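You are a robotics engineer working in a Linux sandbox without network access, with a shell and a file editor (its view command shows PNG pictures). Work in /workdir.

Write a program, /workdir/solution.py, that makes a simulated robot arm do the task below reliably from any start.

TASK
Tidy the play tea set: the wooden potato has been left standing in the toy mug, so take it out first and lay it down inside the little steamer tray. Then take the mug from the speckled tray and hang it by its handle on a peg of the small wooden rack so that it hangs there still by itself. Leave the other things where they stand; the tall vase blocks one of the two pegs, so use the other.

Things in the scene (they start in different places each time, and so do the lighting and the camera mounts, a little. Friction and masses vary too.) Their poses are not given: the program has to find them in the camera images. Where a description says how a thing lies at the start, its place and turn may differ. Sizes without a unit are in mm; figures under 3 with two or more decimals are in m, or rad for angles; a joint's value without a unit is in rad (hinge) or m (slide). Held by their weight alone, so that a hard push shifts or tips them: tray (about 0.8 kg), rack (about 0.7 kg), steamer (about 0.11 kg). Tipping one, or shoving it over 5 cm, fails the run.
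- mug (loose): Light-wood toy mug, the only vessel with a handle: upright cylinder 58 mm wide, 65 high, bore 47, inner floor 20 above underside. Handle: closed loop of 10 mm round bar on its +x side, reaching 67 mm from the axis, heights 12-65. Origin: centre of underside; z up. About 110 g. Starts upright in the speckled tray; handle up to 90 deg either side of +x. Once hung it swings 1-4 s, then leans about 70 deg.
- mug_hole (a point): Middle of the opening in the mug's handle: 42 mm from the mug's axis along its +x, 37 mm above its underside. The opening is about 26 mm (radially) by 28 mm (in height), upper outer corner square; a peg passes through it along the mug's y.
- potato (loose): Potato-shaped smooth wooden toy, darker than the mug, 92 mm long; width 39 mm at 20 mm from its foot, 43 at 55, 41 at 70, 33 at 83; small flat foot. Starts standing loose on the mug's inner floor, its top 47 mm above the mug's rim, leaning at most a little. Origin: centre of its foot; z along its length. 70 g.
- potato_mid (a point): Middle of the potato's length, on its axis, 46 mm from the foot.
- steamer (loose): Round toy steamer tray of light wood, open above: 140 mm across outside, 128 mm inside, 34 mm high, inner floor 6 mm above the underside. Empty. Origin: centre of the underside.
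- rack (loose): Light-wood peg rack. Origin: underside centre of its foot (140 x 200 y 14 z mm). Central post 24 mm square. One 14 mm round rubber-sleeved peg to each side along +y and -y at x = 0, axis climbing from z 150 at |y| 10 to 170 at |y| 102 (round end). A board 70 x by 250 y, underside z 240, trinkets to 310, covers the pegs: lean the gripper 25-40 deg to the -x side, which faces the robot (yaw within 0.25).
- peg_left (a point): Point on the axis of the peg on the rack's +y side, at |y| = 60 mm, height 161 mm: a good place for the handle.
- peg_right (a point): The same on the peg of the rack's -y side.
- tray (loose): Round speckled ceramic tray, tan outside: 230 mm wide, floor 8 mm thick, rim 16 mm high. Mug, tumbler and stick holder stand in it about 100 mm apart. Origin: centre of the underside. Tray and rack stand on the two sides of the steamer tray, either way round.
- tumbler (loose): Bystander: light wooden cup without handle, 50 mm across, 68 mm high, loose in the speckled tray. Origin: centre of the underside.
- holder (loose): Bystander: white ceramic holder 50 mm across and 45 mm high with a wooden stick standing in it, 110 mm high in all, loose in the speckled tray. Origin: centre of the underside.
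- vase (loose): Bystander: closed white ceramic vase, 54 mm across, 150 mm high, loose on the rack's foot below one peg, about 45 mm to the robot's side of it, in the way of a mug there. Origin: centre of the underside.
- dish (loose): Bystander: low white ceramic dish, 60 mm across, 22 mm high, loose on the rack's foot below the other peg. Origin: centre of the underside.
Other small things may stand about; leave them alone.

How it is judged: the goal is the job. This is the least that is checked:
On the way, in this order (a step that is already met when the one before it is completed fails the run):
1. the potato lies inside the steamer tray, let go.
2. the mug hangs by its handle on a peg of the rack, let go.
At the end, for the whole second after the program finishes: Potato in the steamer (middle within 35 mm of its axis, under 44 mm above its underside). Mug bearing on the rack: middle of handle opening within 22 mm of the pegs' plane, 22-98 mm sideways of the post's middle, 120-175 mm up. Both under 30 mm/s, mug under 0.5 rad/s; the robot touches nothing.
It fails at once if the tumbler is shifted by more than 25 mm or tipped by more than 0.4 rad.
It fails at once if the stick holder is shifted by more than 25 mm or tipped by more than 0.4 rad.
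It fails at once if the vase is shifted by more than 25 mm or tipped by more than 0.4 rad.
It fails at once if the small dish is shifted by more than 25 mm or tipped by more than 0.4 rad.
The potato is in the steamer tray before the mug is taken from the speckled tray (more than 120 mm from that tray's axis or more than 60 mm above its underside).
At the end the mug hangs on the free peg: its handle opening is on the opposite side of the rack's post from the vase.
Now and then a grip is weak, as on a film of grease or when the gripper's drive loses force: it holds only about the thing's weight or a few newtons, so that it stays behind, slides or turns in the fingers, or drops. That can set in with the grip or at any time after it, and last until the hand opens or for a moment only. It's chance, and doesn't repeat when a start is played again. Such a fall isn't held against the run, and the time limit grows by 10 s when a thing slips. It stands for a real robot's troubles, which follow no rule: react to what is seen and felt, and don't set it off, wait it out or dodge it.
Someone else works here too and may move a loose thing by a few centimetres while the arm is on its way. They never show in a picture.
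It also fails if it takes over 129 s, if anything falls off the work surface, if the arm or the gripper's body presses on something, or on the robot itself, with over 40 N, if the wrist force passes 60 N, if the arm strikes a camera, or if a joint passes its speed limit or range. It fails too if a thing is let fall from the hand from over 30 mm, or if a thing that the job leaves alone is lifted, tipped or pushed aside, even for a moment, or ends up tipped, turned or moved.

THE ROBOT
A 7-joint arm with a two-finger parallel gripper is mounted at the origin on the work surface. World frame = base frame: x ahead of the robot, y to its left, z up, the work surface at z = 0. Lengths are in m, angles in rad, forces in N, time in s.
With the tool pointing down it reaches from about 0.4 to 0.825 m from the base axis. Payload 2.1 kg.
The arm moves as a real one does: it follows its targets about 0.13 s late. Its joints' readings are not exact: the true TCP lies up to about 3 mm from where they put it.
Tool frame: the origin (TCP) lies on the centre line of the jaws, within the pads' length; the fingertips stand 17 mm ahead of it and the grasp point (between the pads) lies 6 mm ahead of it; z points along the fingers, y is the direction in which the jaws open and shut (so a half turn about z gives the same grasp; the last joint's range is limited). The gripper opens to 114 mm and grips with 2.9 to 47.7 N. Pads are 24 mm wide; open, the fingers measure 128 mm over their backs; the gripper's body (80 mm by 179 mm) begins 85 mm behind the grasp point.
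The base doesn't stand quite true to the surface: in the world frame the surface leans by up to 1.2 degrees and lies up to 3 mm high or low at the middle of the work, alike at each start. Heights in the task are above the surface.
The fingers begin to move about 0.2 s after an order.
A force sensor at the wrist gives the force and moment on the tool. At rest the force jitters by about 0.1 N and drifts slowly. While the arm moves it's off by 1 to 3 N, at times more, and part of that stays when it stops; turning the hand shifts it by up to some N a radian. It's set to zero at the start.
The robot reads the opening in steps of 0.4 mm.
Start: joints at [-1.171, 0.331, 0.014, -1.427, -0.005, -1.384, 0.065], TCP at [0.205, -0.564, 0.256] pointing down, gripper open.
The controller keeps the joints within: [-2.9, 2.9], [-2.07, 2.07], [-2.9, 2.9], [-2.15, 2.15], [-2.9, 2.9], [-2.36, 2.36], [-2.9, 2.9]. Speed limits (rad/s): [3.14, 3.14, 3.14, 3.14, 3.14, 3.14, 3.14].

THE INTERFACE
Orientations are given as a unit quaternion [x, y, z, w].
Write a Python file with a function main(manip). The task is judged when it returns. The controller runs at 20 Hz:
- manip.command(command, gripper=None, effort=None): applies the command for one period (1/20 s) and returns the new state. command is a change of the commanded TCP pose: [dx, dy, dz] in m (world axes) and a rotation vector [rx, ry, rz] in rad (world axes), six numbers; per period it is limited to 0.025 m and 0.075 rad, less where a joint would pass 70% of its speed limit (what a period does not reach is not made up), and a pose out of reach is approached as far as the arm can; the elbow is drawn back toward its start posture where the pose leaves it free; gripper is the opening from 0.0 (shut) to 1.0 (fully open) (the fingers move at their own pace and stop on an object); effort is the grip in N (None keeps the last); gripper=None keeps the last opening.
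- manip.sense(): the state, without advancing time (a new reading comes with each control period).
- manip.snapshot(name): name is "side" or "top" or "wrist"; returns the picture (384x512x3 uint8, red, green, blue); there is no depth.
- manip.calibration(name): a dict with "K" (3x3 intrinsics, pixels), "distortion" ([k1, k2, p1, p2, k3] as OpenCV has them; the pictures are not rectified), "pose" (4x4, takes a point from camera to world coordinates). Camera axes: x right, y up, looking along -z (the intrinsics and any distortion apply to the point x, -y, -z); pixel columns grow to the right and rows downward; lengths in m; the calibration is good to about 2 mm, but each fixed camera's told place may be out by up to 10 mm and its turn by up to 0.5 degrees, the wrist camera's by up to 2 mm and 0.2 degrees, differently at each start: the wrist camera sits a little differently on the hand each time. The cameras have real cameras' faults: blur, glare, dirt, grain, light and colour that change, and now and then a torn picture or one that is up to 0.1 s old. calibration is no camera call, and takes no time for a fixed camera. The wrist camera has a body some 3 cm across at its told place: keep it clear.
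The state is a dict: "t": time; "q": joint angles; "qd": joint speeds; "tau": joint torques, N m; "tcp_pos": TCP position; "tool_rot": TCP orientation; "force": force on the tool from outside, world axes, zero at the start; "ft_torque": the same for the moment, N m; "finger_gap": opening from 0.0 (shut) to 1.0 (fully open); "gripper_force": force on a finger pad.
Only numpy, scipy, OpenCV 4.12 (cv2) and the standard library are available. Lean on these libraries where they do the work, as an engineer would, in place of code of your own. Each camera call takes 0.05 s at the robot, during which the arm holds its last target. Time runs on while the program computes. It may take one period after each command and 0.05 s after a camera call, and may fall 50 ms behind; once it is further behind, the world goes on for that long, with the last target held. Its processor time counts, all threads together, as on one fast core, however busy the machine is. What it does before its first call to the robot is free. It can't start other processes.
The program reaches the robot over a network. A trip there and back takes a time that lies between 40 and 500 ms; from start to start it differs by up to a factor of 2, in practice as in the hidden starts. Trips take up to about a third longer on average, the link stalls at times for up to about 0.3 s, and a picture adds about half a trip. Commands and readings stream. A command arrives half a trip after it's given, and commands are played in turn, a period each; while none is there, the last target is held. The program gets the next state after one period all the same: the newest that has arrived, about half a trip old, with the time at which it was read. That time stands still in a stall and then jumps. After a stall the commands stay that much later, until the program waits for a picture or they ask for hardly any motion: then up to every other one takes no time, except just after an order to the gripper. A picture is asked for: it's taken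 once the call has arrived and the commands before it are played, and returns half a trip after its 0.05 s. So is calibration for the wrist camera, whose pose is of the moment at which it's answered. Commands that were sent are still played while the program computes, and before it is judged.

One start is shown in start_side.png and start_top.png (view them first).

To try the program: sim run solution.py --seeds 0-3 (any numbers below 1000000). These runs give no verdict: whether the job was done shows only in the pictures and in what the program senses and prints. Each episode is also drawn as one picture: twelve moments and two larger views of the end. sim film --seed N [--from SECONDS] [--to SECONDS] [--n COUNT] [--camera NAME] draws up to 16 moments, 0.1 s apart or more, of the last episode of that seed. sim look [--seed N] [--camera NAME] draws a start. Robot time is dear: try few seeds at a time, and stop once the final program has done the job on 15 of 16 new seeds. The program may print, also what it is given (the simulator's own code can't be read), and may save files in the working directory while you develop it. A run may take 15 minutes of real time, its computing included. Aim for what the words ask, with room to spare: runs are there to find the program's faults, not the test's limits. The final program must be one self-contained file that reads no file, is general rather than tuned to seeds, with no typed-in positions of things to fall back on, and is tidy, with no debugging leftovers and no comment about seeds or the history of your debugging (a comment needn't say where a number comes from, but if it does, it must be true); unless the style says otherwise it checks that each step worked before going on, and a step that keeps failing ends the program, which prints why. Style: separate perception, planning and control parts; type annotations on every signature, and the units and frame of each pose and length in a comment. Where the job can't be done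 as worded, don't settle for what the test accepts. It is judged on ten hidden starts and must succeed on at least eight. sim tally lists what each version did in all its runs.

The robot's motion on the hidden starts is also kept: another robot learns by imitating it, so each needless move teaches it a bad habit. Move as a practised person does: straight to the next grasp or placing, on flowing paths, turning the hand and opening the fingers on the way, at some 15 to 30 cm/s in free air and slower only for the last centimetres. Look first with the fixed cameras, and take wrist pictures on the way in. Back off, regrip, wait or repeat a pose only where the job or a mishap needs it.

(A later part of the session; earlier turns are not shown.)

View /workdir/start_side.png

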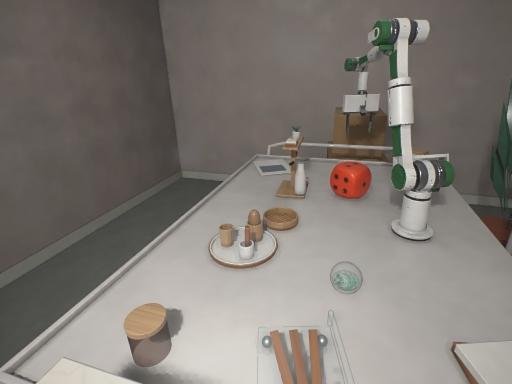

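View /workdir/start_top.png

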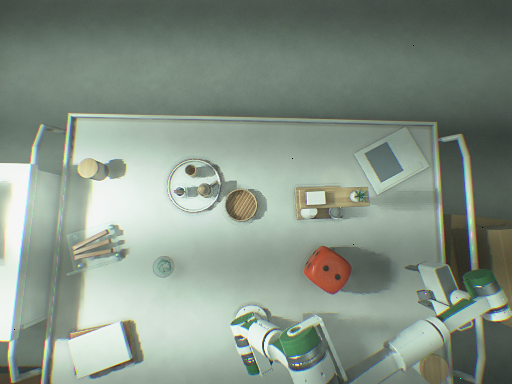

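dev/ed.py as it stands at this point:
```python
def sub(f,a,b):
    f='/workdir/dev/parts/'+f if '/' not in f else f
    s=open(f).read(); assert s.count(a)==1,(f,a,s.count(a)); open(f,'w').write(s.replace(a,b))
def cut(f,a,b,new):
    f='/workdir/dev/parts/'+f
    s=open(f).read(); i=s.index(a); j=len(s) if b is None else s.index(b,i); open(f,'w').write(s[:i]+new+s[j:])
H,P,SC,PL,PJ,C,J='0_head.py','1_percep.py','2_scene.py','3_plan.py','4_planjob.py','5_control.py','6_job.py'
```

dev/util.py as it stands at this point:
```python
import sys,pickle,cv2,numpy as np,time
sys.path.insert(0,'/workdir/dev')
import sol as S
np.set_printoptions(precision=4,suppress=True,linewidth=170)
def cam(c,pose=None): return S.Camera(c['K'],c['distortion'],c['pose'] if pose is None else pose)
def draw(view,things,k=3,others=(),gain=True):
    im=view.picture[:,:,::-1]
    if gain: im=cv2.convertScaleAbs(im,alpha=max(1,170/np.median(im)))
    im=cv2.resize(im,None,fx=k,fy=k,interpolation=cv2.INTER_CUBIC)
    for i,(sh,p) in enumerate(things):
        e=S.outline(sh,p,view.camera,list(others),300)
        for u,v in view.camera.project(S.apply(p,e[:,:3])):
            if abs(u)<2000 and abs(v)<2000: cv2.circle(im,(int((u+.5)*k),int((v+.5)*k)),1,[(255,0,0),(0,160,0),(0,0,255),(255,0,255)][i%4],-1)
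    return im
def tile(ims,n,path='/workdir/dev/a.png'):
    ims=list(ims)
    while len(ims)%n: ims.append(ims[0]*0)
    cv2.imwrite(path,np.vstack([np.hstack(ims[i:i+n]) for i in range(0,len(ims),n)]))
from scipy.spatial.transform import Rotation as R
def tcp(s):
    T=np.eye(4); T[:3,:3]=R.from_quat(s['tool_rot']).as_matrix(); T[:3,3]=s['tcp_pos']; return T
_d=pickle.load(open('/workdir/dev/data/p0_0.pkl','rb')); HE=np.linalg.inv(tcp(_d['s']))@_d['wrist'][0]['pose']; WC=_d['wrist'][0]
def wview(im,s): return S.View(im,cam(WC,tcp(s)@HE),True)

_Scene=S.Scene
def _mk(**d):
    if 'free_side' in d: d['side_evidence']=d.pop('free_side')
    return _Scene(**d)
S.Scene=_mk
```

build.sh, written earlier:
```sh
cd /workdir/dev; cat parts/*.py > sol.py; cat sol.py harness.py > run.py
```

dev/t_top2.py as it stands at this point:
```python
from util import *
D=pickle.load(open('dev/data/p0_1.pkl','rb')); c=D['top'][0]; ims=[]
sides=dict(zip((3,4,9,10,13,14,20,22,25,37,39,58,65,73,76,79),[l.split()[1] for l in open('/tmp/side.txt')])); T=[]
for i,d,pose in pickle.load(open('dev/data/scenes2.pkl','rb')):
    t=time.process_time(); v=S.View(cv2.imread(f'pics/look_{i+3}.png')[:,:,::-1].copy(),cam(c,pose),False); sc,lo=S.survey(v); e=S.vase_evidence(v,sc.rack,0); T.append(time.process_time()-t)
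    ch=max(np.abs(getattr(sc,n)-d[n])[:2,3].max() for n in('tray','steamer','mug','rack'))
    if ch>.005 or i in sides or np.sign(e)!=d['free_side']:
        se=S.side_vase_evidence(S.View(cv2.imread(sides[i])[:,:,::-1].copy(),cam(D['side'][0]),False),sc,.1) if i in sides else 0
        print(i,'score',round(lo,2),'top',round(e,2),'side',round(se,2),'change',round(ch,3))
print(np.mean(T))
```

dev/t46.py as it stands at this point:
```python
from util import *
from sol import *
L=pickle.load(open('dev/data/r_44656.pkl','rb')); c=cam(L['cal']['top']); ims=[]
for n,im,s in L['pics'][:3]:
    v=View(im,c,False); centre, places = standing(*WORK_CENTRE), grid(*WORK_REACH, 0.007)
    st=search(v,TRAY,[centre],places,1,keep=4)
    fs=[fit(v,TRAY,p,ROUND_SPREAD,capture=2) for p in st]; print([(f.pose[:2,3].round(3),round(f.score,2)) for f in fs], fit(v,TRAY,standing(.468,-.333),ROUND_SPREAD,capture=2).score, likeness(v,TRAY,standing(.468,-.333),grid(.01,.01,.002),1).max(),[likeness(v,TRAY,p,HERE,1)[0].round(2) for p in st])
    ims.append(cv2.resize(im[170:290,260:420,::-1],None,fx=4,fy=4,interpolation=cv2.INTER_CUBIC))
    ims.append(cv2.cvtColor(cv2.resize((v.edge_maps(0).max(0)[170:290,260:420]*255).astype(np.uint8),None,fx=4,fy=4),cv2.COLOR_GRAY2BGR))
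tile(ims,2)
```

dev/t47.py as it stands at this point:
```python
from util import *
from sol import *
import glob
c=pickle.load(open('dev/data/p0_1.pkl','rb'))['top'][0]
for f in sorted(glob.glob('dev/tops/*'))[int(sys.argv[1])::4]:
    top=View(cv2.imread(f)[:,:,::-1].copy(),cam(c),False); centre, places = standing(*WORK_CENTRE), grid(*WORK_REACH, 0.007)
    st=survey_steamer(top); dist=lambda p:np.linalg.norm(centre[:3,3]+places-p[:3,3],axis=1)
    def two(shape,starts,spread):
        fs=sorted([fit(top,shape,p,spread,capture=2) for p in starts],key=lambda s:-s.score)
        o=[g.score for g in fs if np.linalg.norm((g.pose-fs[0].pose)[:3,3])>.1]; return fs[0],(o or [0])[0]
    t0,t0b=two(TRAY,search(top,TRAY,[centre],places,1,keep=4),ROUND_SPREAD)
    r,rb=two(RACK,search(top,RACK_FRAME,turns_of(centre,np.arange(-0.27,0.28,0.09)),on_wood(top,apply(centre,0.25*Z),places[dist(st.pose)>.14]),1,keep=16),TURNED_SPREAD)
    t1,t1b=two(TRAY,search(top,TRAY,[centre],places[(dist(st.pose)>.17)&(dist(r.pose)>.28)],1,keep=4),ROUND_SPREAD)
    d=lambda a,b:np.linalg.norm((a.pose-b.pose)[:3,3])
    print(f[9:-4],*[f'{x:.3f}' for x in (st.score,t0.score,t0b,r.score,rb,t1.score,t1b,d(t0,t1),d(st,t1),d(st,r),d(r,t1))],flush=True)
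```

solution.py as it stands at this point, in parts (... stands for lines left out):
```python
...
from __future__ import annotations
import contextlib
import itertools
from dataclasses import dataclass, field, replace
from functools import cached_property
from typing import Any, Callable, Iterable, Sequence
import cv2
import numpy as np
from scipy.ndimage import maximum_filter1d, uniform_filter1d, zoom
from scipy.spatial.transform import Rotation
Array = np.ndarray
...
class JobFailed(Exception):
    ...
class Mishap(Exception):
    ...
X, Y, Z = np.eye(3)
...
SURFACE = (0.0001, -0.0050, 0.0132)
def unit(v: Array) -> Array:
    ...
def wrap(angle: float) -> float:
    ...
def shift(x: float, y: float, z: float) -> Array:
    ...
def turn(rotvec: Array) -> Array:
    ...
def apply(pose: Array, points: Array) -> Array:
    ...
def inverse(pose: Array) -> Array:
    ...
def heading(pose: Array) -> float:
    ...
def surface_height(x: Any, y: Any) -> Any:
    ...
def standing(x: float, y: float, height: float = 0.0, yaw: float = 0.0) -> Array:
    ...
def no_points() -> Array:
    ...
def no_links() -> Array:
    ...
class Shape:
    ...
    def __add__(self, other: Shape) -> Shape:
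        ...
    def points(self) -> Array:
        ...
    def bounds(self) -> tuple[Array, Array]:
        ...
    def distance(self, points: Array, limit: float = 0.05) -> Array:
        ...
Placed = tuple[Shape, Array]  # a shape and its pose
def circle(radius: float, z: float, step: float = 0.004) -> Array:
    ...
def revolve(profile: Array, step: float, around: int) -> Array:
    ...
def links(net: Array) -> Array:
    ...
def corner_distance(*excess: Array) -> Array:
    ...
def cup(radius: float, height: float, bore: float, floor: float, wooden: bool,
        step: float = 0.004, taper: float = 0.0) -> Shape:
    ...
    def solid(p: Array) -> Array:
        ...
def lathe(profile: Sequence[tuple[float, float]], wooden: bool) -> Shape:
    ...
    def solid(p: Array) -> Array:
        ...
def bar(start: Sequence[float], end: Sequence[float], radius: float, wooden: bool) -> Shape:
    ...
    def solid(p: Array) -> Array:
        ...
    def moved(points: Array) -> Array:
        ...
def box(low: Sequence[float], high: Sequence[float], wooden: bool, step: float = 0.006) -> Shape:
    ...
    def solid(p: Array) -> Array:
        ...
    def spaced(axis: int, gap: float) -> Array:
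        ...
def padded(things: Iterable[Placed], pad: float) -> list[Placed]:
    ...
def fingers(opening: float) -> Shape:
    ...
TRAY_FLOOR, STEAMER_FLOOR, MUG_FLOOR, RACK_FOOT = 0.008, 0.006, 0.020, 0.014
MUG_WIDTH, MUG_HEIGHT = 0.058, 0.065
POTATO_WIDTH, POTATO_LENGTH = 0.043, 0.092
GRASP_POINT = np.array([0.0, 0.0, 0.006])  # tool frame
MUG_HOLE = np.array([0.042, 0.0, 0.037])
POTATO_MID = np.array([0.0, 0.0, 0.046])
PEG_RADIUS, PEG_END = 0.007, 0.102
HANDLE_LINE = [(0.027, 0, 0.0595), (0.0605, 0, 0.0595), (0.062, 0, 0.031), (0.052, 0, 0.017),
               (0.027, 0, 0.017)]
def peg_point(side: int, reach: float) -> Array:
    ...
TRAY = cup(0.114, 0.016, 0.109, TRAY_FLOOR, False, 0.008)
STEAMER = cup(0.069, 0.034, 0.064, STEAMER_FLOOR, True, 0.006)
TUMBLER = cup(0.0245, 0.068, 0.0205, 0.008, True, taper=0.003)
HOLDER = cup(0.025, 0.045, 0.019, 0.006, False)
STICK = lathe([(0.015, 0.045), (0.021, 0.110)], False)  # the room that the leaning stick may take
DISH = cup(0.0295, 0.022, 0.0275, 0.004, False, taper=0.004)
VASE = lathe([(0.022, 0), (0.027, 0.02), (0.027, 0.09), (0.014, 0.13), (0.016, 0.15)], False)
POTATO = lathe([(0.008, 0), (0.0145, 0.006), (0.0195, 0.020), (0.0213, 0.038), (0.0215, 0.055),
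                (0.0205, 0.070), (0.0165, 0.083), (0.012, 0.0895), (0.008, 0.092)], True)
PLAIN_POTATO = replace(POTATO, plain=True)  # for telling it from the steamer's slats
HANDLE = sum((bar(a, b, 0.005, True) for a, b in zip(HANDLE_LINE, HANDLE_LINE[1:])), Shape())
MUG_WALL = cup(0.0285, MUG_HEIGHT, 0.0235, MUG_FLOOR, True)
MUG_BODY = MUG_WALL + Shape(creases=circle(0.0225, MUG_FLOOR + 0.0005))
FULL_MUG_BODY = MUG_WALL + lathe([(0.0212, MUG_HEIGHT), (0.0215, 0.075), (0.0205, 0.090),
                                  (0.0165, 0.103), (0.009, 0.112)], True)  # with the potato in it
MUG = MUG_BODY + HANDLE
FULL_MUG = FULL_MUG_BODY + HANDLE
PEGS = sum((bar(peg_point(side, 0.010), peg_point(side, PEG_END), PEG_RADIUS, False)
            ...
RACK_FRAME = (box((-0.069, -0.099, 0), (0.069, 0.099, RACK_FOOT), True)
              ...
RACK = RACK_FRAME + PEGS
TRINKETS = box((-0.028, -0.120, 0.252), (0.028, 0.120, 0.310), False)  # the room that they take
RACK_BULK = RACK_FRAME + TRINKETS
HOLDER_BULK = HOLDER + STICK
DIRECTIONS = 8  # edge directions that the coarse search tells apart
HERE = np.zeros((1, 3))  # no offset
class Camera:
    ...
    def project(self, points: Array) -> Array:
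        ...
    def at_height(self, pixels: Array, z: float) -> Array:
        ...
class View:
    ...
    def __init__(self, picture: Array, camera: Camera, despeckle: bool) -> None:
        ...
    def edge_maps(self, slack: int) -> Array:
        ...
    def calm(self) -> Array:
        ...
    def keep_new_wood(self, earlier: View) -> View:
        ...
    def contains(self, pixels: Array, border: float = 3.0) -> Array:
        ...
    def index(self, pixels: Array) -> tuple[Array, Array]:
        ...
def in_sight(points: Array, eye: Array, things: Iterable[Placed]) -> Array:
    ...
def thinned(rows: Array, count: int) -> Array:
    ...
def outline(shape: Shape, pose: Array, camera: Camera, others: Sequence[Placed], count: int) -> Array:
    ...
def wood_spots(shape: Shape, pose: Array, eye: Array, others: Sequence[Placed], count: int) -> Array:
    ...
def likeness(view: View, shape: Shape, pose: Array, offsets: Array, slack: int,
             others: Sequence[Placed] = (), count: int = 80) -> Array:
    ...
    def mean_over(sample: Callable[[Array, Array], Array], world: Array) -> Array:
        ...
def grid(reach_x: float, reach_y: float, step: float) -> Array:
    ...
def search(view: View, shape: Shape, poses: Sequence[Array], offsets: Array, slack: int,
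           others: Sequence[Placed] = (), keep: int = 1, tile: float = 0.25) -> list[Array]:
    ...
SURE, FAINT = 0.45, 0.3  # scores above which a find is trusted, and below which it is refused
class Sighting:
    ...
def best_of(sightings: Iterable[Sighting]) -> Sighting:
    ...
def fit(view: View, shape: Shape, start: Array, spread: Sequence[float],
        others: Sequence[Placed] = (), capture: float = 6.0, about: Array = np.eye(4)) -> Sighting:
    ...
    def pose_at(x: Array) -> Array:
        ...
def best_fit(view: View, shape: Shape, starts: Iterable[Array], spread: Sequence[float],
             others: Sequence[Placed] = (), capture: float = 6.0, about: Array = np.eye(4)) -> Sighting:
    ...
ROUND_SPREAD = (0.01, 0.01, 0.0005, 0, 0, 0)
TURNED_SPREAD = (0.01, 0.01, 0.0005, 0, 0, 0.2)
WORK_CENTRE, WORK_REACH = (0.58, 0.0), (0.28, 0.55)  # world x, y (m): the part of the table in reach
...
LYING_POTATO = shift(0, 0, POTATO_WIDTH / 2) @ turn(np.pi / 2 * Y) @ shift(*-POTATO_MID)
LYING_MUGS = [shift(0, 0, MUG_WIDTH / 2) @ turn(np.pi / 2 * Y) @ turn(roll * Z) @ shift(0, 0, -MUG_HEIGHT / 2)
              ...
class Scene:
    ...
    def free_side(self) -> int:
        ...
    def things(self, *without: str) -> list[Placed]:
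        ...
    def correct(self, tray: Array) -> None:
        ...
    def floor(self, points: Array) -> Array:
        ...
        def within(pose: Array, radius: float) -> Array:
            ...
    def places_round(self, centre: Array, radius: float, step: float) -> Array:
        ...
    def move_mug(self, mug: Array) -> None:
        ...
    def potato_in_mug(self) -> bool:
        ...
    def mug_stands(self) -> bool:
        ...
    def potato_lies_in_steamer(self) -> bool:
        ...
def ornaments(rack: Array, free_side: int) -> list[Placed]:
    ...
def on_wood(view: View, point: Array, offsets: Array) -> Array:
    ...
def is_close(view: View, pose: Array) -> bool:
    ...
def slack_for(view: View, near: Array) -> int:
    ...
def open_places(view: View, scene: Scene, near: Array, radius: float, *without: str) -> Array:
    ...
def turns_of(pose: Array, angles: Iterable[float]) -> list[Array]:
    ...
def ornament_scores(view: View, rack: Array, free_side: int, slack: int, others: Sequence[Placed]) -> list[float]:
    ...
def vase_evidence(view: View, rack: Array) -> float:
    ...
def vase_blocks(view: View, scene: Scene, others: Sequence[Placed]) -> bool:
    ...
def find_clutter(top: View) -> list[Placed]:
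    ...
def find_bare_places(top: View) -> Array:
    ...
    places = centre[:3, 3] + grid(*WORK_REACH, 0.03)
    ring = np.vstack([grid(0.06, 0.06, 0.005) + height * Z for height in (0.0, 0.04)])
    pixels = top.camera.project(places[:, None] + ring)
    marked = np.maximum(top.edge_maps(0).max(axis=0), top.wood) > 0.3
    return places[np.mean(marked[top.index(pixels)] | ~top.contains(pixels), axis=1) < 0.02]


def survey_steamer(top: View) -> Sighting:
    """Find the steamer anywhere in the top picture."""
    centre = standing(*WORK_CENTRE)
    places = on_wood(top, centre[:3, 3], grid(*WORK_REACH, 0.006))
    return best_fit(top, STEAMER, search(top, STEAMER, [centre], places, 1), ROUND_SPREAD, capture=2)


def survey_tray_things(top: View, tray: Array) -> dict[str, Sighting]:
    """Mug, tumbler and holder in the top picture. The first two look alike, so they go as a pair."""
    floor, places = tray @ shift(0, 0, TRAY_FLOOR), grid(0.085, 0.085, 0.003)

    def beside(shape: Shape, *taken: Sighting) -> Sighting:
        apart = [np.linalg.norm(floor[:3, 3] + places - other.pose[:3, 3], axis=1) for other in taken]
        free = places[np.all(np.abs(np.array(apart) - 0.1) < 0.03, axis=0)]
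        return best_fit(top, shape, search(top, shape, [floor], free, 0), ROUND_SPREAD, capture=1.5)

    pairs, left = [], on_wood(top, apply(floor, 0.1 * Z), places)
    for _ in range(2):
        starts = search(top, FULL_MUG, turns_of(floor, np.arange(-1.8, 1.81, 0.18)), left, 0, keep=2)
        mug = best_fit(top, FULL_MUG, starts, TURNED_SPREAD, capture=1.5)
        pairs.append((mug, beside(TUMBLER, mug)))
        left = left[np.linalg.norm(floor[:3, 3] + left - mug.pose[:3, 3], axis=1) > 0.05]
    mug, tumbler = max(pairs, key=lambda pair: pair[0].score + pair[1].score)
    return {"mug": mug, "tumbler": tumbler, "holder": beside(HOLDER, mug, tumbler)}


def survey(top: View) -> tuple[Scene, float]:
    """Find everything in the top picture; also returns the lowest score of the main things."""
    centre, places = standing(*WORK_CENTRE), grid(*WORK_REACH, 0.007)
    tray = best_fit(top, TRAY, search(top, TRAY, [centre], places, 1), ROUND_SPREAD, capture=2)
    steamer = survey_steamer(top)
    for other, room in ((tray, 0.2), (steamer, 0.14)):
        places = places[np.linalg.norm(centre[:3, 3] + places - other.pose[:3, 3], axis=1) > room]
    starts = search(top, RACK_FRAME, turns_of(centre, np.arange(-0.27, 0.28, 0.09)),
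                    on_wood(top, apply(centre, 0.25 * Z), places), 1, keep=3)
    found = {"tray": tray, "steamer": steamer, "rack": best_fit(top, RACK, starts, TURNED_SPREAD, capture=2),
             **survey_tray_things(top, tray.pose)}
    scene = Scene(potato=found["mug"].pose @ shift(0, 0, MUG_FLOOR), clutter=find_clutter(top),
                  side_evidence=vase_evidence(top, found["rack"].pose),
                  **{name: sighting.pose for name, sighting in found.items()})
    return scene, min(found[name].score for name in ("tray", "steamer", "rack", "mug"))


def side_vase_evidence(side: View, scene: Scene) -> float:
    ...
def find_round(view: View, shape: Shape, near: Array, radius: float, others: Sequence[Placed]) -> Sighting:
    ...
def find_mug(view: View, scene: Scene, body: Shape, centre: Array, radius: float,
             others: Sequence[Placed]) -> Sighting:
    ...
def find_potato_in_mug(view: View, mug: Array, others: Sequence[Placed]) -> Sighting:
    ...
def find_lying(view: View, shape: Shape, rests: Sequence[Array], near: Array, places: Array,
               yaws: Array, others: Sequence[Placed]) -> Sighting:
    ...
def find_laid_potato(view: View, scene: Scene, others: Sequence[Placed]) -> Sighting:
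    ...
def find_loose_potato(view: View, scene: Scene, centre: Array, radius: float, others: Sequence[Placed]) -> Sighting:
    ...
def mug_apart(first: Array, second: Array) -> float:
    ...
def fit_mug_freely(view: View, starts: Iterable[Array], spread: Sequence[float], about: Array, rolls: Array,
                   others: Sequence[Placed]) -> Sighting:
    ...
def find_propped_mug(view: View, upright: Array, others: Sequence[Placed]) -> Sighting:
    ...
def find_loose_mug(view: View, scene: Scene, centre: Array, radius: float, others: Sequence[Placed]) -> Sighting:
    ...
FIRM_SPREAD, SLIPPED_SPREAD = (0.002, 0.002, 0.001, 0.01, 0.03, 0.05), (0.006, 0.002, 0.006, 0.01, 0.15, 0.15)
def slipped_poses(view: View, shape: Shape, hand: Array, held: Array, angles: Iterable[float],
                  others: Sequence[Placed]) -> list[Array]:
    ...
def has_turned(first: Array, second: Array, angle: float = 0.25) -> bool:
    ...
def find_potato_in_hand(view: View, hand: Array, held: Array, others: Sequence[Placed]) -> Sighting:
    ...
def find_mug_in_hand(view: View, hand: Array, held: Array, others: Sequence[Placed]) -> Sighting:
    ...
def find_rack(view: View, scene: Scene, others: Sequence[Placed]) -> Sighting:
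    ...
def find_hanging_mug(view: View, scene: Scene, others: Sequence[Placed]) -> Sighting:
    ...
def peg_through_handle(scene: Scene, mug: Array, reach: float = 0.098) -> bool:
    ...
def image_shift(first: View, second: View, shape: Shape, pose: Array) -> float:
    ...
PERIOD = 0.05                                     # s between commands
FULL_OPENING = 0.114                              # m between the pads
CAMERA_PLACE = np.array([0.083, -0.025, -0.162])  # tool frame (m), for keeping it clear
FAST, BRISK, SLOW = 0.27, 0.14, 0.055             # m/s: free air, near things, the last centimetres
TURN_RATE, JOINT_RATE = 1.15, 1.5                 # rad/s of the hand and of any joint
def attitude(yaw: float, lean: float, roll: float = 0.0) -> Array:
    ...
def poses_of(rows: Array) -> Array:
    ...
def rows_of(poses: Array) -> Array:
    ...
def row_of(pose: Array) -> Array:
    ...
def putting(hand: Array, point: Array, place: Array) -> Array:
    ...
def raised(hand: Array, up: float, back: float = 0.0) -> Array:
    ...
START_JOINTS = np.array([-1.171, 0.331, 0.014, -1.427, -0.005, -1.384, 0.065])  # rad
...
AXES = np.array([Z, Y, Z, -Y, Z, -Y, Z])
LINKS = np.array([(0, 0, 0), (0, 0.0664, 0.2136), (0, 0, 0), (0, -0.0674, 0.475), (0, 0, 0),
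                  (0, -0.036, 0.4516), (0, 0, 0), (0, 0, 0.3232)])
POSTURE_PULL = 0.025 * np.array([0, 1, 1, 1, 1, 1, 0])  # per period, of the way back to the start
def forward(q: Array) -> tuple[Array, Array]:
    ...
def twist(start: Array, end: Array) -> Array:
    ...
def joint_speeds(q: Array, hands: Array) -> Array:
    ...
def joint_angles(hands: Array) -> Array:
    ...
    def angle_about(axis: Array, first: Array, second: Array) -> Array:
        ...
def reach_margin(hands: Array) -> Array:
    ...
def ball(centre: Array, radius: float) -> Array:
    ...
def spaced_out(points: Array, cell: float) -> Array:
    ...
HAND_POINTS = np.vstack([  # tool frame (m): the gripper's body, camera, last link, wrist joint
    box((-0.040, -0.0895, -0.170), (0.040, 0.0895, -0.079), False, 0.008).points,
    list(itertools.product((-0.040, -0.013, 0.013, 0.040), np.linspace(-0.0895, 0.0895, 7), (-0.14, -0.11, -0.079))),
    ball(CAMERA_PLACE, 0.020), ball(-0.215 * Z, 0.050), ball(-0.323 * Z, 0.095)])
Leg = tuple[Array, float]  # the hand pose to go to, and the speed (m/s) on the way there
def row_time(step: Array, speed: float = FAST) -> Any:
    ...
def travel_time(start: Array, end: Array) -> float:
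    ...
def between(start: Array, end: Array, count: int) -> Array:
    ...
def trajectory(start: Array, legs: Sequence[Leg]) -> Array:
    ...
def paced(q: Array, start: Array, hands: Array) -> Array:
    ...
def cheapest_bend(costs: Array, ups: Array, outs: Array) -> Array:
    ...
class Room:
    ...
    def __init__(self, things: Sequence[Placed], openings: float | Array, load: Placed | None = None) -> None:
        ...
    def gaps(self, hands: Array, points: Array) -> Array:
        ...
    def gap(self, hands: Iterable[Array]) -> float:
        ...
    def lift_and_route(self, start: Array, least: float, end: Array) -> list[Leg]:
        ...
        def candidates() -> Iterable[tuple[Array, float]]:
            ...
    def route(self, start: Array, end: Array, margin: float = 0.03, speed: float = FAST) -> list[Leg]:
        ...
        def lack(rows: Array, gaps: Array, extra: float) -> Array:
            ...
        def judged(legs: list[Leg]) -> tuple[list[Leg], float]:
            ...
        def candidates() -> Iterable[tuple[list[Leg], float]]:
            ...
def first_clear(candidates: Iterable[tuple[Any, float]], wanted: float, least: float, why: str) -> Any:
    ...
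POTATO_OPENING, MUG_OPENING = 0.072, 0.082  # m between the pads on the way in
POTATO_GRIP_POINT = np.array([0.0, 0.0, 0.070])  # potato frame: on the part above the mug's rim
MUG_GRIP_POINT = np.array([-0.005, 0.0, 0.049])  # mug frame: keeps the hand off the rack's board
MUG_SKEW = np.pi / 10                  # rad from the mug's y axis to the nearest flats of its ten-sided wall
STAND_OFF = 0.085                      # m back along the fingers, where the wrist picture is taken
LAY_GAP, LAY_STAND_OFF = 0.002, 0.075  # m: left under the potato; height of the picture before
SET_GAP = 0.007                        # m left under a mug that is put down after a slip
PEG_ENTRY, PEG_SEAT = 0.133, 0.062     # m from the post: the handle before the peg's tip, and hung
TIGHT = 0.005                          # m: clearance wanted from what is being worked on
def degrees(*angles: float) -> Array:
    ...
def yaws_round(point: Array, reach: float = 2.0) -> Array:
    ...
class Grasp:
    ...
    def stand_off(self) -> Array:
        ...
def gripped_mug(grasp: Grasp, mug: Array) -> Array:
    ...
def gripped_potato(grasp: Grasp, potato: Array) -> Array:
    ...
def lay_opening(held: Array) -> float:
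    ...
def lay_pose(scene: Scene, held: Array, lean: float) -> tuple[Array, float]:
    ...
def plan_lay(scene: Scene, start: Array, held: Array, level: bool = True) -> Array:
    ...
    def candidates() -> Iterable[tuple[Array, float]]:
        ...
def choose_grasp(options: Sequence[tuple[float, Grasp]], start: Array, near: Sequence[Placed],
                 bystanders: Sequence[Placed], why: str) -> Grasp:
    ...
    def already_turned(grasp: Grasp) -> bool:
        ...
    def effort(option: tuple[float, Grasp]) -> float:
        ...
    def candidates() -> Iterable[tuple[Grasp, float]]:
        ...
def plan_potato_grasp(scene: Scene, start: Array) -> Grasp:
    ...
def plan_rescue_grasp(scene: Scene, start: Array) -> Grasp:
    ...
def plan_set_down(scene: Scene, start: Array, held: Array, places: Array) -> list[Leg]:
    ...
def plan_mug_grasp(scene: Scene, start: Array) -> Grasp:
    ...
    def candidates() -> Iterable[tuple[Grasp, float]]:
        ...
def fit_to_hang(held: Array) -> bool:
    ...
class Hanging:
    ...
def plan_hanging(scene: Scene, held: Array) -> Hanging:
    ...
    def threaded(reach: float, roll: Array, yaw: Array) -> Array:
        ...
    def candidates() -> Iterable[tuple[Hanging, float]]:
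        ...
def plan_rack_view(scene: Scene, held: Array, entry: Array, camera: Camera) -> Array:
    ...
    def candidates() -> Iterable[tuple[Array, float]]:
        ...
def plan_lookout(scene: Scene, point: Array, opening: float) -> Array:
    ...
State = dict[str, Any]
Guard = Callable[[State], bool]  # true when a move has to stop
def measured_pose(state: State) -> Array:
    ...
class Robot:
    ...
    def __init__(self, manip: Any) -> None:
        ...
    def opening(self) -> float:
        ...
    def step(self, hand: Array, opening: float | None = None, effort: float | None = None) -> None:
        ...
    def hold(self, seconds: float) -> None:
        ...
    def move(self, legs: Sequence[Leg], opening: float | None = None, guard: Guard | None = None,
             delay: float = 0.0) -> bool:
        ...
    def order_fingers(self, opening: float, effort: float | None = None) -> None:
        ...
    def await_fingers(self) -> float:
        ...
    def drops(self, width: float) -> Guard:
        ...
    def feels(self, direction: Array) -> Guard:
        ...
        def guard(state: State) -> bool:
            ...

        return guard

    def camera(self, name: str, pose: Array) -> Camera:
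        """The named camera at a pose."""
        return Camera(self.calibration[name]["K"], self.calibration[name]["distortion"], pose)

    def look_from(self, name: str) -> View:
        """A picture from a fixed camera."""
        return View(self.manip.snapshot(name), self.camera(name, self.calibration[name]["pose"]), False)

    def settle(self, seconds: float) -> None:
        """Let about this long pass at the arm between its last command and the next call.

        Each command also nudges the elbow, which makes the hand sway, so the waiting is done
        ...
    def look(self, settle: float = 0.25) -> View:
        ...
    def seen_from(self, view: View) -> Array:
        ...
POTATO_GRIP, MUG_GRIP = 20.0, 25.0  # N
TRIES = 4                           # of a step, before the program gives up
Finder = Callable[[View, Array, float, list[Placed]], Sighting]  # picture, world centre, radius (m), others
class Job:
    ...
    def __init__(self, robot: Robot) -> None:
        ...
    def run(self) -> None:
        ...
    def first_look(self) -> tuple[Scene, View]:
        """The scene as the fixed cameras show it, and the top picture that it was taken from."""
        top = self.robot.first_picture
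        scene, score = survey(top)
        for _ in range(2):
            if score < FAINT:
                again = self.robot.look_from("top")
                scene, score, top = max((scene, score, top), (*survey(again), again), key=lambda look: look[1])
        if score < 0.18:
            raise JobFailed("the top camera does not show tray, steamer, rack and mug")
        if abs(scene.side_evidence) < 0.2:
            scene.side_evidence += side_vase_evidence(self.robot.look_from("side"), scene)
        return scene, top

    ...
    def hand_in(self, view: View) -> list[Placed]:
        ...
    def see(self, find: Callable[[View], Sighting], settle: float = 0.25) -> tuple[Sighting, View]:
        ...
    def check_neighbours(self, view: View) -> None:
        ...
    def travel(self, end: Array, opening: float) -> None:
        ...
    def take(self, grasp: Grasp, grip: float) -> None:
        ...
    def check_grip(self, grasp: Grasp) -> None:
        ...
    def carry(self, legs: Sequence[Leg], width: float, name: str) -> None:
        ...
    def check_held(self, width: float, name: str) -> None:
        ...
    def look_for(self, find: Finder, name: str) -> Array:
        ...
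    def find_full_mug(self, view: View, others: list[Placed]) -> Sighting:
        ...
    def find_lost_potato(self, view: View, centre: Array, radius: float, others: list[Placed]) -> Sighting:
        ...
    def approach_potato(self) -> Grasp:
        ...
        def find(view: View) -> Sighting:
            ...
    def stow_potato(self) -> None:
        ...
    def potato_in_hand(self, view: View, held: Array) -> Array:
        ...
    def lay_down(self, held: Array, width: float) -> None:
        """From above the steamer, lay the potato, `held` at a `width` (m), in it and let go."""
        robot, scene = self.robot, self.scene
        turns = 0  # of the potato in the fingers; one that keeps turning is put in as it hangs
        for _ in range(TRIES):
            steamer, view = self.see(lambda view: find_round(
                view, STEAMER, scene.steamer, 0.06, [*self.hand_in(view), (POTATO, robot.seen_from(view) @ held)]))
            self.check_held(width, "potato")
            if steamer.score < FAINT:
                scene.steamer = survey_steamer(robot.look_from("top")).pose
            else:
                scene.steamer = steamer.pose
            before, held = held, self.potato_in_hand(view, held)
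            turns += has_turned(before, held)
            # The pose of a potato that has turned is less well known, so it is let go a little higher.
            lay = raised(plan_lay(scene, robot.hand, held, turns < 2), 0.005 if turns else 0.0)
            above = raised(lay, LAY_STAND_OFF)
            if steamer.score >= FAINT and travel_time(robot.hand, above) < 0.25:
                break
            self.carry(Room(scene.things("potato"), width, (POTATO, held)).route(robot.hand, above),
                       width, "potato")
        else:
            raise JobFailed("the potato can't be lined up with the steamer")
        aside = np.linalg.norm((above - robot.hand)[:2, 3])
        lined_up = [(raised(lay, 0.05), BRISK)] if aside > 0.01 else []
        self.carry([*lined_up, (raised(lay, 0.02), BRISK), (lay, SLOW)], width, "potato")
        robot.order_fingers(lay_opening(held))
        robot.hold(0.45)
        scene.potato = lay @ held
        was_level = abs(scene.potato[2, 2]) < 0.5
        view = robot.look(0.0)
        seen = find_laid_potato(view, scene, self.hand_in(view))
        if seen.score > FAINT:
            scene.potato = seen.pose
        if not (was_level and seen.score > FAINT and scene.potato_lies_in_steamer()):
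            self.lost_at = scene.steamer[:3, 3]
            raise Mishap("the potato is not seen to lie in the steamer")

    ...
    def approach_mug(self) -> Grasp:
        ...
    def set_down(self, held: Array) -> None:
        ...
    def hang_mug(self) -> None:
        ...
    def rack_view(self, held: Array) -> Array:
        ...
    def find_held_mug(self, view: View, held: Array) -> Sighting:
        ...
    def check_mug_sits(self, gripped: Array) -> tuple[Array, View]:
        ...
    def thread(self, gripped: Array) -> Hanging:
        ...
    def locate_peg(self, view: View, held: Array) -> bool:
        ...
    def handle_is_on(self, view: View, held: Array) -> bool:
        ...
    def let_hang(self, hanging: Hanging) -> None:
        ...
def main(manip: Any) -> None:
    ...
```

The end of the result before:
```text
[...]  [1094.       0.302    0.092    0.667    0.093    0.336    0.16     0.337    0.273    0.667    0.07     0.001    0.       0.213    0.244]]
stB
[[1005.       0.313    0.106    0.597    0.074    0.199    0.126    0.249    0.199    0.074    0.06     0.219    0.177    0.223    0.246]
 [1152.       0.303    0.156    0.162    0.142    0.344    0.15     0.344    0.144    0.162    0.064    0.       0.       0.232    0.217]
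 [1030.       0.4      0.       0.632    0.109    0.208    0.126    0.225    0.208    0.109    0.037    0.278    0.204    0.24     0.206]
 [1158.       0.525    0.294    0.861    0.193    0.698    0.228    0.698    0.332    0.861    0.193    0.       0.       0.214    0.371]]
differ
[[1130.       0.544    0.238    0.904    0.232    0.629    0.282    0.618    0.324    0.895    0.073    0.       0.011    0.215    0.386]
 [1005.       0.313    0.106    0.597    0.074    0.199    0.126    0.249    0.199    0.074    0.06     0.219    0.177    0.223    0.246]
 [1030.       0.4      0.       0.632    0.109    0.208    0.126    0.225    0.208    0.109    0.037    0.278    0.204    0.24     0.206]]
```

```bash
cd /workdir/dev; python3 - <<'E'
from ed import *
cut(SC,"def survey_steamer(","def survey_tray_things",'''def survey_rack(top: View) -> Sighting:
    """Find the rack anywhere in the top picture."""
    centre = standing(*WORK_CENTRE)
    places = on_wood(top, apply(centre, 0.25 * Z), grid(*WORK_REACH, 0.007))
    starts = search(top, RACK_FRAME, turns_of(centre, np.arange(-0.27, 0.28, 0.09)), places, 1, keep=3)
    return best_fit(top, RACK, starts, TURNED_SPREAD, capture=2)


def survey_round(top: View, shape: Shape, rack: Array, *taken: Placed) -> Sighting:
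    """Find the steamer or the tray in the top picture, clear of the rack and of other things."""
    centre, places = standing(*WORK_CENTRE), grid(*WORK_REACH, 0.006)
    radius = shape.bounds[1][0]
    on_board = top.camera.at_height(top.camera.project(centre[:3, 3] + places), 0.245)
    places = places[RACK_BULK.distance(apply(inverse(rack), on_board)) > 0.03]
    for reach, pose in ((0.09, rack), *((other.bounds[1][0], pose) for other, pose in taken)):
        places = places[np.linalg.norm(centre[:3, 3] + places - pose[:3, 3], axis=1) > radius + reach]
    return best_fit(top, shape, search(top, shape, [centre], places, 1, keep=2), ROUND_SPREAD, capture=2)


''')
cut(SC,"def survey(top","    scene = Scene(potato",'''def survey(top: View) -> tuple[Scene, float]:
    """Find everything in the top picture, plainest first; also returns the lowest score of the main things."""
    rack = survey_rack(top)
    steamer = survey_round(top, STEAMER, rack.pose)
    tray = survey_round(top, TRAY, rack.pose, (STEAMER, steamer.pose))
    found = {"tray": tray, "steamer": steamer, "rack": rack, **survey_tray_things(top, tray.pose)}
''')
sub(SC,"""side_evidence=vase_evidence(top, found["rack"].pose),""","""side_evidence=vase_evidence(top, rack.pose),""")
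sub(C,'''    def look_from(self, name: str) -> View:
        """A picture from a fixed camera."""
        return View(self.manip.snapshot(name), self.camera''','''    def look_from(self, name: str, count: int = 1) -> View:
        """A picture from a fixed camera: the median of `count` snapshots."""
        picture = np.median([self.manip.snapshot(name) for _ in range(count)], axis=0).astype(np.uint8)
        return View(picture, self.camera''')
sub(J,"""        for _ in range(2):
            if score < FAINT:
                again = self.robot.look_from("top")
                scene, score, top = max((scene, score, top), (*survey(again), again), key=lambda look: look[1])
        if score < 0.18:""","""        if score < FAINT:  # the picture may be torn or grainy
            again = self.robot.look_from("top", 3)
            scene, score, top = max((scene, score, top), (*survey(again), again), key=lambda look: look[1])
        if score < 0.12:""")
sub(J,"""survey_steamer(robot.look_from("top")).pose""","""survey_round(robot.look_from("top"), STEAMER, scene.rack, (TRAY, scene.tray)).pose""")
E
sh build.sh; awk 'length>120' sol.py; cat > t49.py <<'E'
from util import *
from sol import *
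import glob
c=pickle.load(open('dev/data/p0_1.pkl','rb'))['top'][0]; P=[p[1] for p in pickle.load(open('dev/data/r_44656.pkl','rb'))['pics'][:3]]
fs=[(f[9:-4],cv2.imread(f)[:,:,::-1].copy()) for f in sorted(glob.glob('dev/tops/*'))]+[(str(2020+k),p) for k,p in enumerate(P+[np.median(P,0).astype(np.uint8)])]
out=[]
for f,im in fs[int(sys.argv[1])::4]:
    t=time.process_time(); top=View(im,cam(c),False); sc,lo=survey(top); t=time.process_time()-t
    d=lambda a,b:np.linalg.norm((getattr(sc,a)-getattr(sc,b))[:2,3]); th=survey_tray_things(top,sc.tray)
    print(f,*[f'{x:.3f}' for x in (lo,t,sc.side_evidence,d('tray','steamer'),d('rack','steamer'),th['mug'].score,th['tumbler'].score,th['holder'].score,d('mug','tray'),d('tumbler','tray'),d('holder','tray'),heading(sc.mug))],flush=True)
    out.append((int(f),dict(vars(sc),clutter=[]),draw(top,[(FULL_MUG,sc.mug),(TUMBLER,sc.tumbler),(HOLDER,sc.holder)],4),top.camera.project(sc.tray[:3,3])))
pickle.dump([(i,d,im[int(p[1]*4)-130:int(p[1]*4)+130,int(p[0]*4)-130:int(p[0]*4)+130].copy()) for i,d,im,p in out],open(f'/tmp/sv{sys.argv[1]}.pkl','wb'))
E
cd ..; for k in 0 1 2 3; do python3 dev/t49.py $k > /tmp/o$k.txt 2>&1 & done; wait; cat /tmp/o?.txt > /tmp/all3.txt; python3 - <<'E'
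import numpy as np,pickle,cv2
np.set_printoptions(precision=3,suppress=True,linewidth=170)
A=np.loadtxt('/tmp/all3.txt'); print(A.shape)
print('cols: seed lo cpu side d(t,s) d(r,s) mug tumb hold dm dt dh head'); print(np.percentile(A,[0,2,50,98,100],axis=0)); print(A[A[:,0]>2000]); print((A[:,1]<.3).mean(),(abs(A[:,3])<.2).mean())
ids=list(dict.fromkeys([int(i) for c,n in ((6,9),(7,5),(8,5)) for i in A[np.argsort(A[:,c])[:n],0]]+[int(i) for c in (9,10,11) for i in A[np.argsort(-abs(A[:,c]-np.median(A[:,c])))[:3],0]]))[:20]
D={i:im for k in range(4) for i,d,im in pickle.load(open(f'/tmp/sv{k}.pkl','rb'))}
ims=[cv2.putText(D[i],str(i),(3,15),0,.5,(0,0,255)) for i in ids]
while len(ims)%5: ims.append(ims[0]*0)
cv2.imwrite('dev/a.png',np.vstack([np.hstack(ims[i:i+5]) for i in range(0,len(ims),5)]))
E
```

View /workdir/dev/a.png

```text
(245, 13)
cols: seed lo cpu side d(t,s) d(r,s) mug tumb hold dm dt dh head
[[   2.       0.162    0.819   -0.647    0.199    0.182    0.218    0.204    0.206    0.043    0.043    0.036   -1.603]
 [   6.88     0.246    0.861   -0.44     0.201    0.194    0.301    0.409    0.264    0.048    0.048    0.043   -1.336]
 [1041.       0.534    1.267    0.027    0.223    0.254    0.614    0.785    0.506    0.057    0.057    0.057   -0.016]
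 [1158.12     0.633    1.748    0.561    0.253    0.399    0.725    0.89     0.715    0.07     0.068    0.072    1.209]
 [2023.       0.646    2.009    0.735    0.257    0.434    0.764    0.908    0.831    0.076    0.075    0.081    1.387]]
[[2023.       0.386    1.23    -0.109    0.206    0.227    0.439    0.672    0.26     0.064    0.051    0.072   -0.485]
 [2020.       0.286    0.938   -0.039    0.207    0.227    0.356    0.601    0.235    0.064    0.052    0.07    -0.468]
 [2021.       0.276    1.352   -0.031    0.208    0.227    0.356    0.614    0.275    0.064    0.054    0.067   -0.476]
 [2022.       0.276    1.108   -0.058    0.207    0.227    0.353    0.612    0.287    0.061    0.055    0.068   -0.453]]
0.07346938775510205 0.37142857142857144
```

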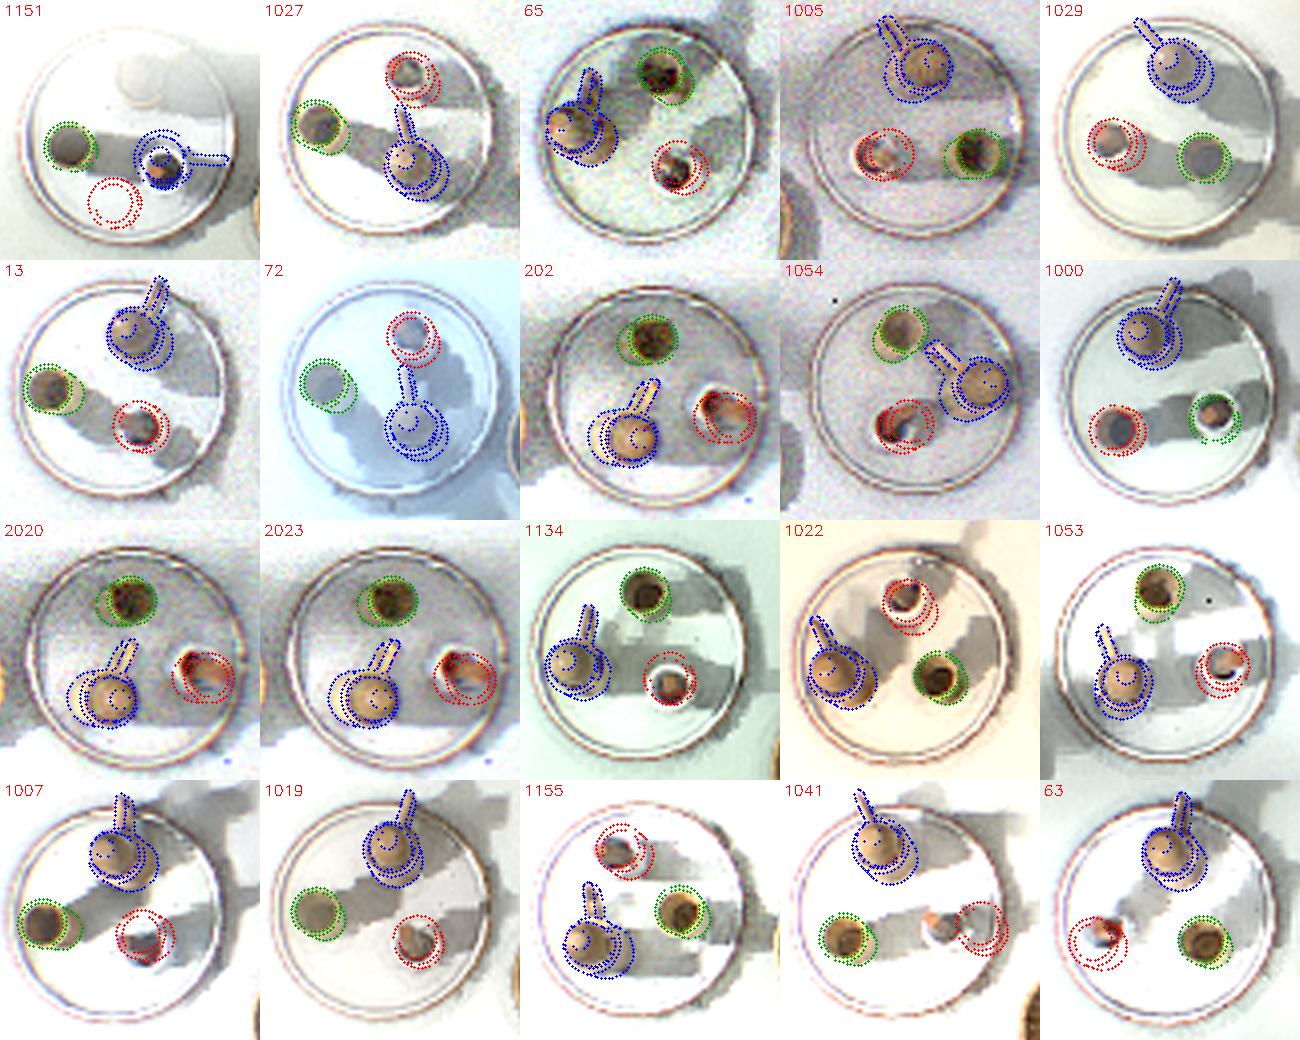

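```bash
cd /workdir; mkdir -p dev/sides; for s in $(awk '$1>=1000 && $1<2000 && $4<0.2 && $4>-0.2 {print $1}' /tmp/all3.txt); do f=$(sim look --seed $s --camera side | awk '{print $2}'); mv $f dev/sides/$s.png; done; cat > dev/t50.py <<'E'
from util import *
from sol import *
import glob,os
D0=pickle.load(open('dev/data/p0_1.pkl','rb')); D={i:d for k in range(4) for i,d,im in pickle.load(open(f'/tmp/sv{k}.pkl','rb'))}
ds=np.array([[np.linalg.norm((d[a]-d[b])[:2,3]) for a,b in (('mug','tumbler'),('mug','holder'),('tumbler','holder'))] for d in D.values()]); print(np.percentile(ds,[0,1,5,50,95,99,100],axis=0))
R=[]
for f in glob.glob('dev/sides/*'):
    i=int(f[10:-4]); sc=S.Scene(**D[i]); v=View(cv2.imread(f)[:,:,::-1].copy(),cam(D0['side'][0]),False); e=side_vase_evidence(v,sc); R.append((abs(e+sc.side_evidence),i,sc.side_evidence,e))
R.sort(); print(len(R),np.array(R[:24]).round(2)); ims=[]
for _,i,a,b in R[:20]:
    sc=S.Scene(**D[i]); sc.side_evidence=a+b; top=View(cv2.imread(f'dev/tops/{i}.png')[:,:,::-1].copy(),cam(D0['top'][0]),False); im=draw(top,[],4); p=top.camera.project(apply(sc.rack,np.array([-.02,0,.1])))*4
    q=top.camera.project(apply(ornaments(sc.rack,sc.free_side)[0][1],-.06*X))*4; cv2.circle(im,(int(q[0]),int(q[1])),5,(0,0,255),-1)
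    ims.append(cv2.putText(im[int(p[1])-110:int(p[1])+130,int(p[0])-150:int(p[0])+150].copy(),f'{i} {a+b:.2f}',(3,15),0,.5,(0,0,255)))
tile(ims,5)
E
python3 dev/t50.py
```

View /workdir/dev/a.png

```text
[[0.0868 0.0669 0.0707]
 [0.0897 0.0804 0.0804]
 [0.0925 0.0846 0.0877]
 [0.0987 0.0982 0.0979]
 [0.1062 0.1114 0.1102]
 [0.1103 0.1187 0.114 ]
 [0.1133 0.1293 0.1372]]
58 [[   0.07 1014.     -0.09    0.02]
 [   0.1  1010.     -0.12    0.02]
 [   0.14 1125.      0.18   -0.03]
 [   0.18 1042.      0.02   -0.2 ]
 [   0.21 1043.     -0.02   -0.2 ]
 [   0.22 1155.      0.14    0.09]
 [   0.22 1061.     -0.15   -0.07]
 [   0.23 1109.      0.1     0.13]
 [   0.23 1111.     -0.06   -0.17]
 [   0.25 1133.     -0.08   -0.17]
 [   0.29 1123.     -0.06   -0.23]
 [   0.3  1059.     -0.02   -0.29]
 [   0.33 1054.     -0.03   -0.31]
 [   0.34 1057.      0.17    0.17]
 [   0.34 1103.     -0.04   -0.3 ]
 [   0.36 1136.     -0.14   -0.22]
 [   0.38 1119.     -0.16   -0.21]
 [   0.38 1024.      0.19    0.19]
 [   0.39 1060.      0.14    0.25]
 [   0.39 1018.      0.07    0.33]
 [   0.4  1153.     -0.13   -0.27]
 [   0.41 1081.     -0.14   -0.27]
 [   0.42 1032.      0.19    0.22]
 [   0.43 1114.      0.16    0.27]]
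```

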